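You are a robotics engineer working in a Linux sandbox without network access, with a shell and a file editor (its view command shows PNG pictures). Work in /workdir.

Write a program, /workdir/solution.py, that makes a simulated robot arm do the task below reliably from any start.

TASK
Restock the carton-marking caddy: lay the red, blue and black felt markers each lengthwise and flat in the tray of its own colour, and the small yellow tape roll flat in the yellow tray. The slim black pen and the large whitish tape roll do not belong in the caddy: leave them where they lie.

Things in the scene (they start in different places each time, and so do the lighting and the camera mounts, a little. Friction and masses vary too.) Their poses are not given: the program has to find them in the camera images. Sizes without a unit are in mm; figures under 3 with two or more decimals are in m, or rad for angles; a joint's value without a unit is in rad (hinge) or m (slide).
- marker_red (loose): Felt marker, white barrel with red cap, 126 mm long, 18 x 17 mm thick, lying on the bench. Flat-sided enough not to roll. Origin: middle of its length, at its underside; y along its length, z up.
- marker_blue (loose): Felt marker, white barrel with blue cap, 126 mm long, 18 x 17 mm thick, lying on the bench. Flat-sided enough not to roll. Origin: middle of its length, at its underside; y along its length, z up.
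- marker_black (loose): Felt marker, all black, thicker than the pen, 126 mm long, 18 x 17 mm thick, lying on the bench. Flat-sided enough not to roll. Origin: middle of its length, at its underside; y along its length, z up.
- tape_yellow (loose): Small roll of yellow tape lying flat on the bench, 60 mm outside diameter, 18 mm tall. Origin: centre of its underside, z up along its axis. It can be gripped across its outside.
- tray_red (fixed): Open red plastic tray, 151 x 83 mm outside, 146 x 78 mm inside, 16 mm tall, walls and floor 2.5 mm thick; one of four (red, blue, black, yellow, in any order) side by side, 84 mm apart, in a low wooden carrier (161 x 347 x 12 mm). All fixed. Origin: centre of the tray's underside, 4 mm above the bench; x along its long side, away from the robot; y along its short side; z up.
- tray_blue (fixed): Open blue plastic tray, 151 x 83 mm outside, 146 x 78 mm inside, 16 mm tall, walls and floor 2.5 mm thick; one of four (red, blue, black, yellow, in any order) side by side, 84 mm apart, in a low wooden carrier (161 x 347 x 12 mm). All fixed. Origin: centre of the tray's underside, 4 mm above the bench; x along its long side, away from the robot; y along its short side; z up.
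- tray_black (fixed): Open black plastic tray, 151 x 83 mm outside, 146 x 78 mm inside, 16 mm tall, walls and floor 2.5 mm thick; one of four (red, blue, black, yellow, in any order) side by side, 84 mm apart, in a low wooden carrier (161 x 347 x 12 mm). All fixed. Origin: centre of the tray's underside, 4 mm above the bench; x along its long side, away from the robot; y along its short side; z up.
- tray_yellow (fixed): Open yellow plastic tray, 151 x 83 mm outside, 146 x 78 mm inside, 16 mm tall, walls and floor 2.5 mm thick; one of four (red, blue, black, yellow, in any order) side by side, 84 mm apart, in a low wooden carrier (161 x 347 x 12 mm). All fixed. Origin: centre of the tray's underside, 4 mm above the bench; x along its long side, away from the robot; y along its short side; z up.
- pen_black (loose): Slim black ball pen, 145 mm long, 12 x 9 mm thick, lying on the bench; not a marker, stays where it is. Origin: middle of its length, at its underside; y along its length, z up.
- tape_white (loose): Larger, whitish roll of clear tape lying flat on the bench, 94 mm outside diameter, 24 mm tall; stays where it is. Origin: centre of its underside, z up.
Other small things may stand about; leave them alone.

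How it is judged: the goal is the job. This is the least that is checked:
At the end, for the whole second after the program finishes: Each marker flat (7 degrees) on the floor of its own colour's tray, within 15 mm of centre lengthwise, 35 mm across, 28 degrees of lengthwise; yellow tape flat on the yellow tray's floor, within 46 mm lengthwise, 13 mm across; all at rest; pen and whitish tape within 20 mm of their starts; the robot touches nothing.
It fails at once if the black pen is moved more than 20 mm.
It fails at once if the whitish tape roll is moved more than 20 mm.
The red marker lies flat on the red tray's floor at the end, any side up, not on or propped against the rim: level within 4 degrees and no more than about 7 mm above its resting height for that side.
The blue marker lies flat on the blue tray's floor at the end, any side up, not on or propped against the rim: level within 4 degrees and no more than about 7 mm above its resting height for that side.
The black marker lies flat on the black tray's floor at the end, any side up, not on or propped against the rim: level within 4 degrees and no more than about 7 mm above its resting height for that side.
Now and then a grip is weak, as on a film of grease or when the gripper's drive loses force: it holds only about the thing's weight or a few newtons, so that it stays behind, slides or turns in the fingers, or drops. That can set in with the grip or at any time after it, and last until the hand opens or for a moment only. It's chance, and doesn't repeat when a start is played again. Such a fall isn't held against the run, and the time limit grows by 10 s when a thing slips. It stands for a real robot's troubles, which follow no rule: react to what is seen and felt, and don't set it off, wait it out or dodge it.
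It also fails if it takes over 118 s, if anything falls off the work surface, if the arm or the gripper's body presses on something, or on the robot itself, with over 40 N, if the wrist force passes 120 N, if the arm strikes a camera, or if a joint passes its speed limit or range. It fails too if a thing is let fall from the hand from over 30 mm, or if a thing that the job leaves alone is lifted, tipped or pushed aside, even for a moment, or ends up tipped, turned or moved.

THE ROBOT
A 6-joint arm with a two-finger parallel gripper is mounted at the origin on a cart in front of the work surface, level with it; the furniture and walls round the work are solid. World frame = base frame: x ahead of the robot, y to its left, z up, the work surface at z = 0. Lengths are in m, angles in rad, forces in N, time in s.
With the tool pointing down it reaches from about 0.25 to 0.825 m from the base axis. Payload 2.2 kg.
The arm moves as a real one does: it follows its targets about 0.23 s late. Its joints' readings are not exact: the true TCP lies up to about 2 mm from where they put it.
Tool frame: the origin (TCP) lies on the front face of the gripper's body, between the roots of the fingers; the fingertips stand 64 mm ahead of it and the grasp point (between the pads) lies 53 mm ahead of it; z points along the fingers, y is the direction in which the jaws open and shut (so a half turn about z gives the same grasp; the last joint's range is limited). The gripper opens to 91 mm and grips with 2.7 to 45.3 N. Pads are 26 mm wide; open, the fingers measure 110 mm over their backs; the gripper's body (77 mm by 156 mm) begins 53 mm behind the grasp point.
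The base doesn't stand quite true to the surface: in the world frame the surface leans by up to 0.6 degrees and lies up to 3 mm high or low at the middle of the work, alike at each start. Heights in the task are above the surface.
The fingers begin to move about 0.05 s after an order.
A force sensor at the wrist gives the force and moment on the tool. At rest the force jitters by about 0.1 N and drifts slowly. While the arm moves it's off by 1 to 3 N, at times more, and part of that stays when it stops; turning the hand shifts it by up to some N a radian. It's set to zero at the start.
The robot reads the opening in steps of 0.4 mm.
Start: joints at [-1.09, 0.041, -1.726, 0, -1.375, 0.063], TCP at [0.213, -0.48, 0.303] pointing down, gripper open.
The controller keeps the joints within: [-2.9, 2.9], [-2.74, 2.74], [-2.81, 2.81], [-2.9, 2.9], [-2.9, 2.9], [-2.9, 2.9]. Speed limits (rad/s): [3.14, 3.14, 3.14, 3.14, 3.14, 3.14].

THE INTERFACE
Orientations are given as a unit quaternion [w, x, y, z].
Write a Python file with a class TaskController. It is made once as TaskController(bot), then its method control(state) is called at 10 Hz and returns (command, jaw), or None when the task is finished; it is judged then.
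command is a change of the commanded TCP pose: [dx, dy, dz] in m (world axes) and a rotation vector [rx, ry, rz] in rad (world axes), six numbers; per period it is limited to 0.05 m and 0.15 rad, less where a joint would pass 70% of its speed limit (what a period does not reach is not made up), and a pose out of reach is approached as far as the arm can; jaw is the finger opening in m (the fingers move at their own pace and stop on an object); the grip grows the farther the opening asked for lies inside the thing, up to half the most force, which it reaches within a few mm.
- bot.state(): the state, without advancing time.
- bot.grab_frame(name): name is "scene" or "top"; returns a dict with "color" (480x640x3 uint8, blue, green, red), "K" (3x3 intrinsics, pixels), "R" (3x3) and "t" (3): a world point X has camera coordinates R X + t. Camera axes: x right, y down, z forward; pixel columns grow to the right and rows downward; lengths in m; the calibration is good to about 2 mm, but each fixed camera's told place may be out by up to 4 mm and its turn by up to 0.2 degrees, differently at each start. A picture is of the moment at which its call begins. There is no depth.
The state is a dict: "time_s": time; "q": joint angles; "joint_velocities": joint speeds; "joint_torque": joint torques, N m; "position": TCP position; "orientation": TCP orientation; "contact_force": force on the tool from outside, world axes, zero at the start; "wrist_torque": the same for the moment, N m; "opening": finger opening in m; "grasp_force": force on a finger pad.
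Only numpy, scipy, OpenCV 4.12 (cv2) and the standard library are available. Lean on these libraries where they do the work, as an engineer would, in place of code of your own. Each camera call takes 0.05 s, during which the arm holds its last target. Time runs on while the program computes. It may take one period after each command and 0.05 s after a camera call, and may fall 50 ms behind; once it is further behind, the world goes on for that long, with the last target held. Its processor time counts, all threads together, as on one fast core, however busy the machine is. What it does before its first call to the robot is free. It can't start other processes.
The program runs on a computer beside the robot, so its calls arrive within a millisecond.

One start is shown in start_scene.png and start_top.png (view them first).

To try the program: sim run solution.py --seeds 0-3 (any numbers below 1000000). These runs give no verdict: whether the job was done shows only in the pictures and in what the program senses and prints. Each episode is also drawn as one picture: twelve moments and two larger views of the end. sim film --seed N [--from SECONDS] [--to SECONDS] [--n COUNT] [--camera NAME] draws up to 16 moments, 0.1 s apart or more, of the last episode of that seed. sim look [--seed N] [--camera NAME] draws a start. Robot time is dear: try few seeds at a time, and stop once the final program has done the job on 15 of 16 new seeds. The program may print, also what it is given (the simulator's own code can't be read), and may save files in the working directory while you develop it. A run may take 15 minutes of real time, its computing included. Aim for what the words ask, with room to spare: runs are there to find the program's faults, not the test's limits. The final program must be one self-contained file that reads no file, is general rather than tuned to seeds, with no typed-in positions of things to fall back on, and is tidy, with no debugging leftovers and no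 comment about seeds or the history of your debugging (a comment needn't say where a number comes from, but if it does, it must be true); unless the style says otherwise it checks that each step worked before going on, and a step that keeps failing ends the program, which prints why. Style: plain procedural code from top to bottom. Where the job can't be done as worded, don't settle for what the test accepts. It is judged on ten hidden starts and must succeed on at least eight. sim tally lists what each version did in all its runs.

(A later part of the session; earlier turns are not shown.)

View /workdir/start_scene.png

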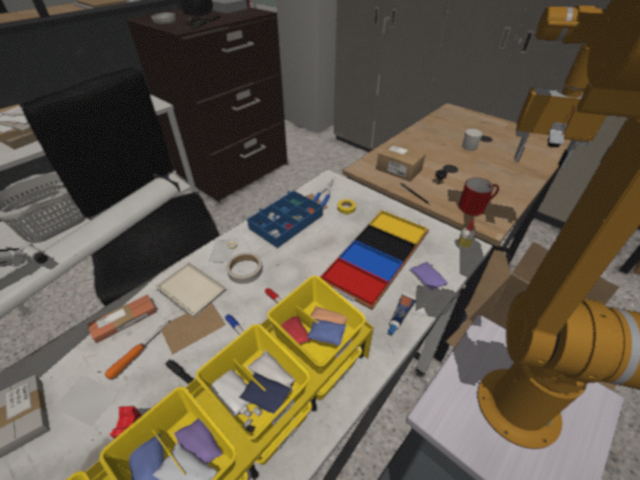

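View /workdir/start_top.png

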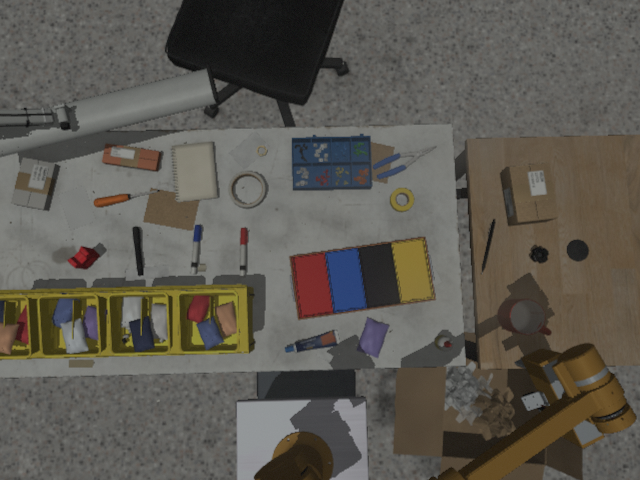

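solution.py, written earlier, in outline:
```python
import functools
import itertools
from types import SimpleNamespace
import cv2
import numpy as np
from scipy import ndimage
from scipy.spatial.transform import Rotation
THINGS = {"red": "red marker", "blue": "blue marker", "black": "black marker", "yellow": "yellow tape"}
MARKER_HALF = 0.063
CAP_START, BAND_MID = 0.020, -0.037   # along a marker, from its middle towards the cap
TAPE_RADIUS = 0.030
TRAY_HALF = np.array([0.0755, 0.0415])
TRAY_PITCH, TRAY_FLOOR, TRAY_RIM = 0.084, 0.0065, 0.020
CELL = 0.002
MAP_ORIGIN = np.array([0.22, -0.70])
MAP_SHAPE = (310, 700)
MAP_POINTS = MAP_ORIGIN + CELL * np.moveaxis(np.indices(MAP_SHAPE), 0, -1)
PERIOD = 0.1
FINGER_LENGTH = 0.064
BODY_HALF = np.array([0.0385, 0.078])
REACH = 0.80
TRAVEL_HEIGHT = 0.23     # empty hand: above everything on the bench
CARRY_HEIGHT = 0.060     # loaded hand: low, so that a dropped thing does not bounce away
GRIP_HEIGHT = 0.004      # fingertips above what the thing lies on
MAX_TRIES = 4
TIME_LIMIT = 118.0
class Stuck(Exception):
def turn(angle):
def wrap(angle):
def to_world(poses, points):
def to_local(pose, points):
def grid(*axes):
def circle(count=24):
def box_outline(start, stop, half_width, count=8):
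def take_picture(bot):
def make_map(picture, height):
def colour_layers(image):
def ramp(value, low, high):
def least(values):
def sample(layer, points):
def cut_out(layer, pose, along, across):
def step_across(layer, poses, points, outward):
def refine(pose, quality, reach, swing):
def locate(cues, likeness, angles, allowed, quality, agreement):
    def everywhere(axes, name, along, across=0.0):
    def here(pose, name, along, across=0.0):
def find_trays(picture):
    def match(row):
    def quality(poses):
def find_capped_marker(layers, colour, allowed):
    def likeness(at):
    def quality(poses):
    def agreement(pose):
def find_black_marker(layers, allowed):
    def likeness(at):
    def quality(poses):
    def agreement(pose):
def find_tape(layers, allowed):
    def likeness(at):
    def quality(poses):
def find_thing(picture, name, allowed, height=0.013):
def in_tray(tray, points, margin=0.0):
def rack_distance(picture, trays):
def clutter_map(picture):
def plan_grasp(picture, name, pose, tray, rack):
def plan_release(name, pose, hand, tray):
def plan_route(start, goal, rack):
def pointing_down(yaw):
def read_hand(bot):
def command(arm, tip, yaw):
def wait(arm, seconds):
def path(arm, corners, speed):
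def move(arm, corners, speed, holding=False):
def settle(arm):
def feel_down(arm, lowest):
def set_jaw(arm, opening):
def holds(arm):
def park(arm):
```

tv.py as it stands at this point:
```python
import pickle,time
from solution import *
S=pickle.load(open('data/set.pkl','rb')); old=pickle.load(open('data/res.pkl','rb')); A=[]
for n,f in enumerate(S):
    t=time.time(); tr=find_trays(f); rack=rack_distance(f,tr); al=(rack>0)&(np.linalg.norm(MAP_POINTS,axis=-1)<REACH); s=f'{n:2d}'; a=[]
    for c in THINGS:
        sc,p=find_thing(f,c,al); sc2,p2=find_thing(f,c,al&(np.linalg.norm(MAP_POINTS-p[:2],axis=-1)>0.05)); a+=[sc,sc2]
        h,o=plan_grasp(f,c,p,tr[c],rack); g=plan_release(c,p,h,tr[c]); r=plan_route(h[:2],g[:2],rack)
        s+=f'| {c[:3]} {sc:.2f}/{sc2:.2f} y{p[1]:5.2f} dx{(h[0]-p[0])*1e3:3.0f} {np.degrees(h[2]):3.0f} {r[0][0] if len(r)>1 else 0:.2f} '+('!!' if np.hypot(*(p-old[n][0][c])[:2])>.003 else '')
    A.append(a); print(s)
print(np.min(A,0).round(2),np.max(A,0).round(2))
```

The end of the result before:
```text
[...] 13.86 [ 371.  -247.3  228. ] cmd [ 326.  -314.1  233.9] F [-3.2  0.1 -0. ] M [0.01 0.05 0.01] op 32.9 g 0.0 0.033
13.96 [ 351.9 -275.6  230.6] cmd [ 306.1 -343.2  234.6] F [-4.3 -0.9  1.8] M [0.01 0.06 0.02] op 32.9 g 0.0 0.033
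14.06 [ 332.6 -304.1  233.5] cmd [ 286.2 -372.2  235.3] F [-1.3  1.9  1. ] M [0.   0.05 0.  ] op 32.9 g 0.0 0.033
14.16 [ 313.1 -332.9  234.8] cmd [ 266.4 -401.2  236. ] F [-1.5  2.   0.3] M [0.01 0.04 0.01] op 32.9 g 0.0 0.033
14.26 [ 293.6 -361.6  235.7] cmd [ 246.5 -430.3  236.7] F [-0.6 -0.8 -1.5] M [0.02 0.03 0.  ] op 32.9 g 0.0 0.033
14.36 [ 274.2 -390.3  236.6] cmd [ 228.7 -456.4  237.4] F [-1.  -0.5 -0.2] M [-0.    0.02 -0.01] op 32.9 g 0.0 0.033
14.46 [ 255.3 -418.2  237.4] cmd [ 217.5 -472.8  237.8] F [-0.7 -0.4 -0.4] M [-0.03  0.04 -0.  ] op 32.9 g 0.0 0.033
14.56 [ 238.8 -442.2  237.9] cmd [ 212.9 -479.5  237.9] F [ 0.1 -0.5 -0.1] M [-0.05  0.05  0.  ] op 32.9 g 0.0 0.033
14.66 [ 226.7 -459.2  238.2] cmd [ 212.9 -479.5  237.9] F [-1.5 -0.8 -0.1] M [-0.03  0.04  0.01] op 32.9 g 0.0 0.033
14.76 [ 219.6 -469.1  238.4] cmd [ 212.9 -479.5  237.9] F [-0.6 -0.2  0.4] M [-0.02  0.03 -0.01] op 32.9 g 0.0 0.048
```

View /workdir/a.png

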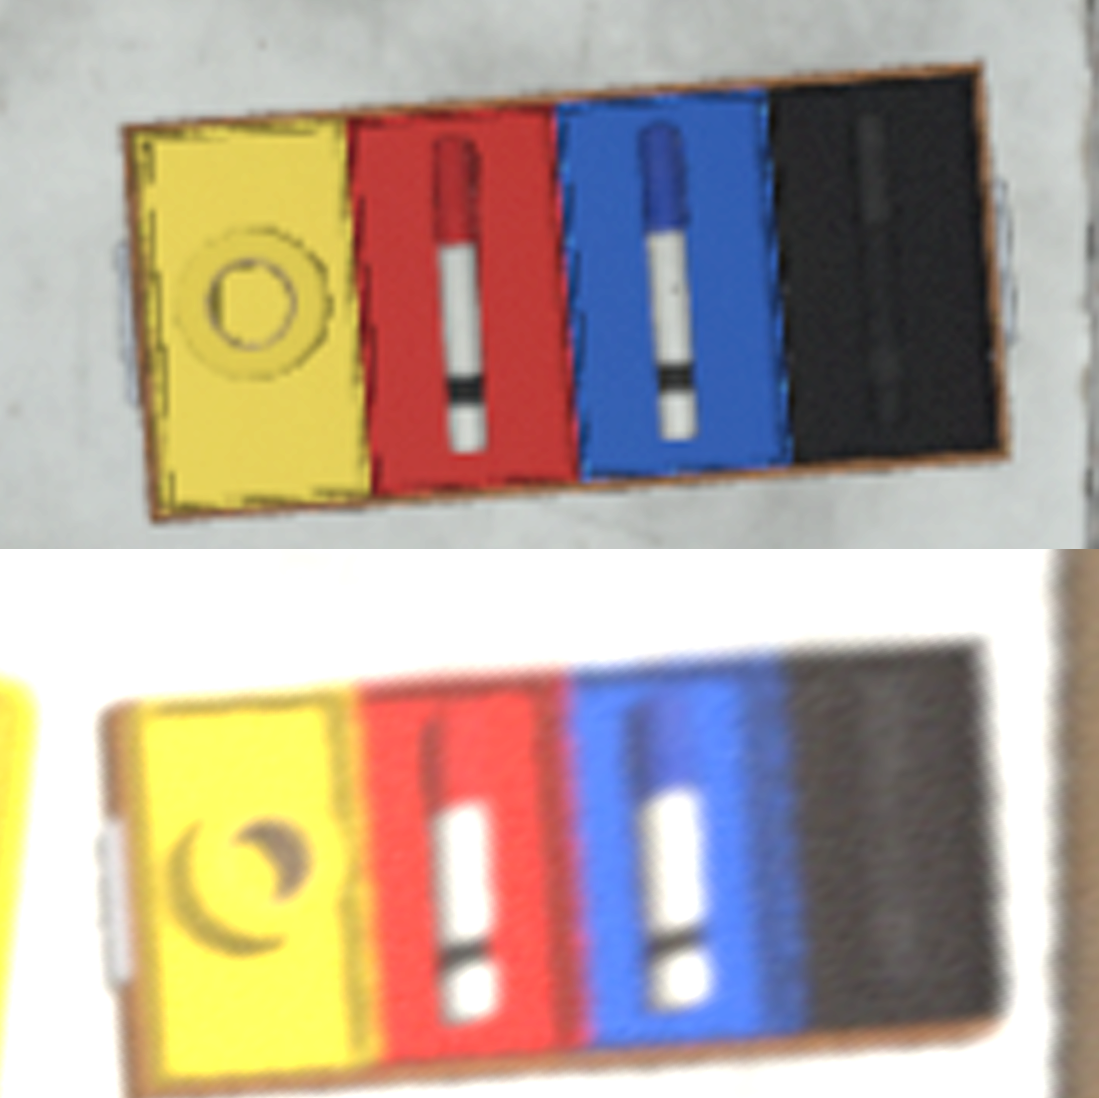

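```bash
cd /workdir; python3 - <<'E'
import pickle,numpy as np
log,pics,sc=pickle.load(open('data/r0.pkl','rb'))
for st,o in log:
    if np.linalg.norm(st['contact_force'])>7: print(round(st['time_s'],2),np.round((st['position']-[0,0,.064])*1e3,1),np.round(st['contact_force'],1),np.round(st['wrist_torque'],2),round(st['opening'],4),round(st['grasp_force'],1))
from solution import *
a,b=[make_map(pics[i][1],0.013) for i in (0,-1)]
d=np.clip(128+8*(b-a),0,255).astype(np.uint8)
cv2.imwrite('a.png',cv2.resize(d[::-1,::-1][40:270,100:640],None,fx=2.6,fy=2.6))
E
```

View /workdir/a.png

```text
5.76 [ 496.3 -486.4    0.8] [-4.5  1.1  9.1] [ 0.19  0.41 -0.02] 0.0478 4.6
5.86 [ 496.4 -486.4    0.7] [-6.1  3.  14.3] [ 0.4   0.66 -0.04] 0.0478 7.2
5.96 [ 496.4 -486.4    0.7] [-6.3  3.1 14. ] [ 0.41  0.66 -0.04] 0.0478 7.1
6.06 [ 496.4 -486.4    0.7] [-5.5  2.1 11.1] [ 0.33  0.57 -0.03] 0.0478 5.6
6.16 [ 496.3 -486.4    0.8] [-4.9  1.4  7.6] [ 0.26  0.5  -0.02] 0.0478 3.8
11.86 [ 434.5 -156.     7.8] [-4.4 -0.2  7.1] [0.13 0.36 0.05] 0.0157 22.0
11.96 [ 434.6 -156.     7.7] [-5.8  0.7 18.6] [0.3  0.66 0.05] 0.0157 22.3
12.06 [ 434.6 -156.     7.7] [-5.7  0.7 18.6] [0.3  0.67 0.04] 0.0157 22.3
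12.16 [ 434.6 -156.     7.7] [-5.9  0.8 18.6] [0.3  0.67 0.05] 0.0157 22.3
20.91 [520.1 133.9  -2.5] [-6.6 -0.7 15.8] [-0.43  0.74 -0.1 ] 0.0478 8.0
21.01 [520.1 133.9  -2.5] [-8.  -0.7 21. ] [-0.6   0.99 -0.14] 0.0478 10.5
21.11 [520.1 133.9  -2.5] [-7.9 -0.9 21.2] [-0.6   0.98 -0.14] 0.0478 10.5
21.21 [520.1 133.9  -2.4] [-4.7 -1.2  6.7] [-0.24  0.44 -0.06] 0.0478 3.3
27.41 [ 456.7 -238.4    9.9] [-4.6  1.2 13.9] [0.39 0.52 0.02] 0.0149 22.5
27.51 [ 456.7 -238.4    9.8] [-6.3  3.  20.9] [0.65 0.88 0.01] 0.0153 22.6
27.61 [ 456.7 -238.4    9.8] [-6.6  2.7 20.7] [0.65 0.88 0.02] 0.0153 22.6
27.71 [ 456.7 -238.4    9.8] [-6.7  2.8 20.9] [0.64 0.89 0.02] 0.0153 22.6
37.06 [537.5 388.6  -4.4] [-4.6 -1.6 10.2] [-0.49  0.51 -0.06] 0.0478 5.2
37.16 [537.5 388.6  -4.4] [-5.1 -1.8 11.9] [-0.57  0.53 -0.07] 0.0478 5.9
37.26 [537.6 388.6  -4.4] [-5.  -1.8 12.1] [-0.56  0.54 -0.07] 0.0478 5.9
37.36 [537.6 388.6  -4.4] [-4.8 -1.7 11.2] [-0.54  0.5  -0.07] 0.0478 5.6
37.46 [537.5 388.6  -4.3] [-3.8 -1.6  6.3] [-0.33  0.34 -0.04] 0.0478 3.0
37.56 [537.5 388.1  -4.4] [-1.  -5.6  4.4] [-0.98 -0.15  0.  ] 0.0455 2.2
45.16 [ 450.9 -323.1    8.9] [-4.6  1.3 14.4] [0.43 0.49 0.01] 0.0149 22.5
45.26 [ 451.  -323.1    8.9] [-5.9  4.3 21.9] [0.99 0.75 0.02] 0.0149 22.6
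45.36 [ 451.  -323.1    8.9] [-6.1  4.4 22. ] [0.99 0.75 0.01] 0.0149 22.6
45.46 [ 451.  -323.1    8.9] [-6.1  4.5 21.9] [1.   0.75 0.01] 0.0149 22.6
54.16 [674.8 102.2  -1.7] [-3.1 -0.2  9.6] [-0.1   0.24 -0.02] 0.0839 4.7
54.26 [674.8 102.2  -1.7] [-2.9 -0.5  9.5] [-0.09  0.22 -0.01] 0.0839 4.6
54.36 [674.8 102.2  -1.7] [-2.9 -0.3  9.5] [-0.09  0.23 -0.02] 0.0839 4.6
60.16 [444.8 -71.    5.1] [ 0.2  0.5 12.7] [ 0.04 -0.34  0.02] 0.0584 13.5
60.26 [445.7 -71.3   5. ] [ 0.   0.5 19.1] [-0.03 -0.34  0.  ] 0.0588 11.7
60.36 [445.8 -71.4   5. ] [ 0.1  0.1 18.8] [-0.06 -0.35  0.02] 0.0588 10.5
60.46 [445.8 -71.4   5. ] [-0.1  0.2 18.8] [-0.08 -0.34  0.01] 0.0588 10.1
60.56 [444.9 -71.4   5.1] [-11.   -0.8  27.9] [-0.2   1.08 -0.01] 0.0612 14.1
60.66 [441.3 -71.8   5.6] [-31.1  -0.6  43.9] [-0.14  4.35  0.05] 0.0706 22.1
60.76 [439.5 -71.9   5.8] [-35.    0.4  47.9] [0.09 4.91 0.12] 0.0749 24.0
60.86 [439.3 -72.    5.9] [-34.9   0.6  47.5] [0.12 4.92 0.11] 0.0757 23.9
60.96 [439.3 -72.    5.9] [-35.    0.5  47.7] [0.12 4.91 0.13] 0.0757 23.8
61.06 [439.3 -72.    5.9] [-32.1  -0.2  40. ] [-0.01  4.62  0.07] 0.0757 20.1
```

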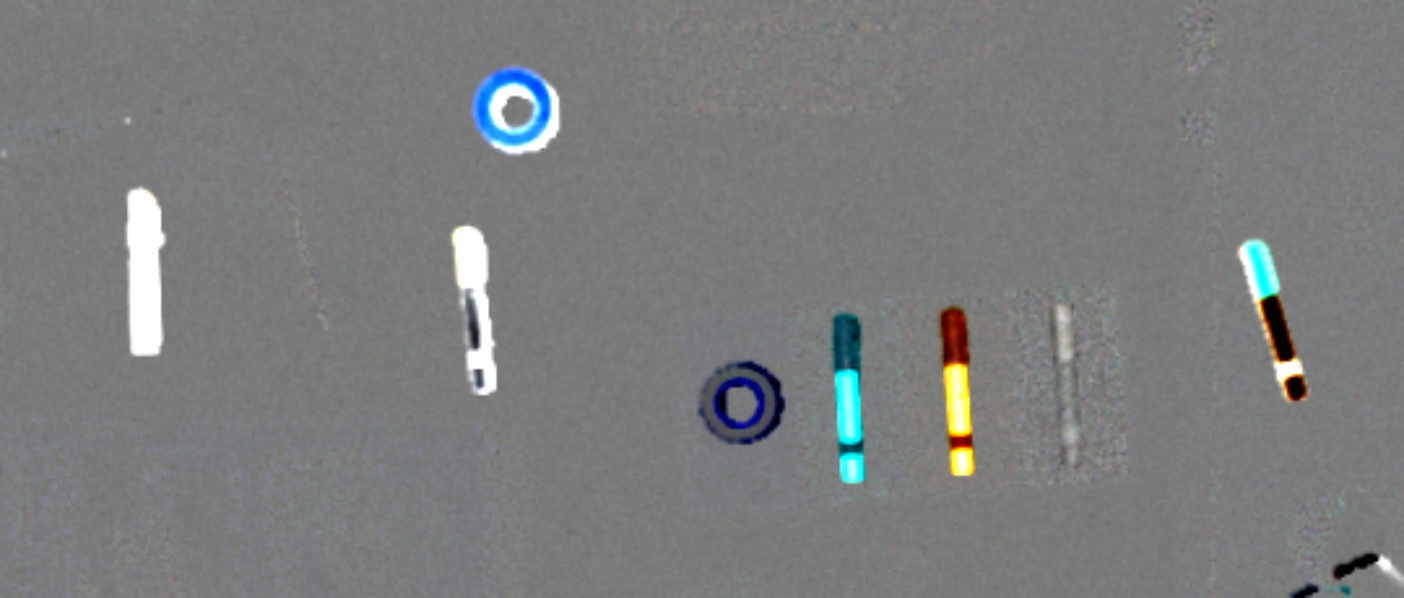

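```bash
cd /workdir; cat > tb.py <<'E'
import pickle
from solution import *
S=pickle.load(open('data/set.pkl','rb')); old=pickle.load(open('data/res.pkl','rb')); T=[]
def px(p): return np.rint(((p-MAP_ORIGIN)[...,::-1]/CELL+.5)*2-.5).astype(np.int32)
for n,f in enumerate(S):
    r,tr=old[n]
    for c in ('red','blue','black'):
        if r[c][1]<-0.4:
            h,o=plan_grasp(f,c,r[c],tr[c],rack_distance(f,tr))
            d=cv2.resize(np.uint8(np.clip(make_map(f,0.066)*1.7,0,255)),None,fx=2,fy=2)
            cv2.polylines(d,[px(to_world(h,np.array([(-1,-1),(1,-1),(1,1),(-1,1)])*BODY_HALF)[0])],True,(0,255,0))
            t=d[200:420,70:310][::-1,::-1].copy(); cv2.putText(t,f'{n} {(h[0]-r[c][0])*1e3:.0f}',(5,15),0,.5,(255,255,255)); T.append(t)
T=T[:35]
while len(T)%7: T.append(0*T[0])
cv2.imwrite('a.png',np.vstack([np.hstack(T[i:i+7]) for i in range(0,len(T),7)]))
T=[]
for n in (2,40,47,14,31,36):
    f=S[n]; d=cv2.resize(np.uint8(np.clip(make_map(f,0.013)*1.7,0,255)),None,fx=2,fy=2)
    c={31:'blue',36:'red'}.get(n,'black'); al=(rack_distance(f,old[n][1])>0)&(np.linalg.norm(MAP_POINTS,axis=-1)<REACH)
    s,p=find_thing(f,c,al); s,p2=find_thing(f,c,al&(np.linalg.norm(MAP_POINTS-p[:2],axis=-1)>0.05))
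    for q,col in((p,(0,255,0)),(p2,(255,0,255))): cv2.polylines(d,[px(to_world(q,np.array([(-1,-1),(1,-1),(1,1),(-1,1)])*[.063,.014])[0])],True,col)
    T.append(d[180:560,400:1250][::-1,::-1])
cv2.imwrite('b.png',np.vstack([np.hstack(T[i:i+2]) for i in range(0,6,2)]))
E
python3 tb.py
```

View /workdir/a.png

View /workdir/b.png

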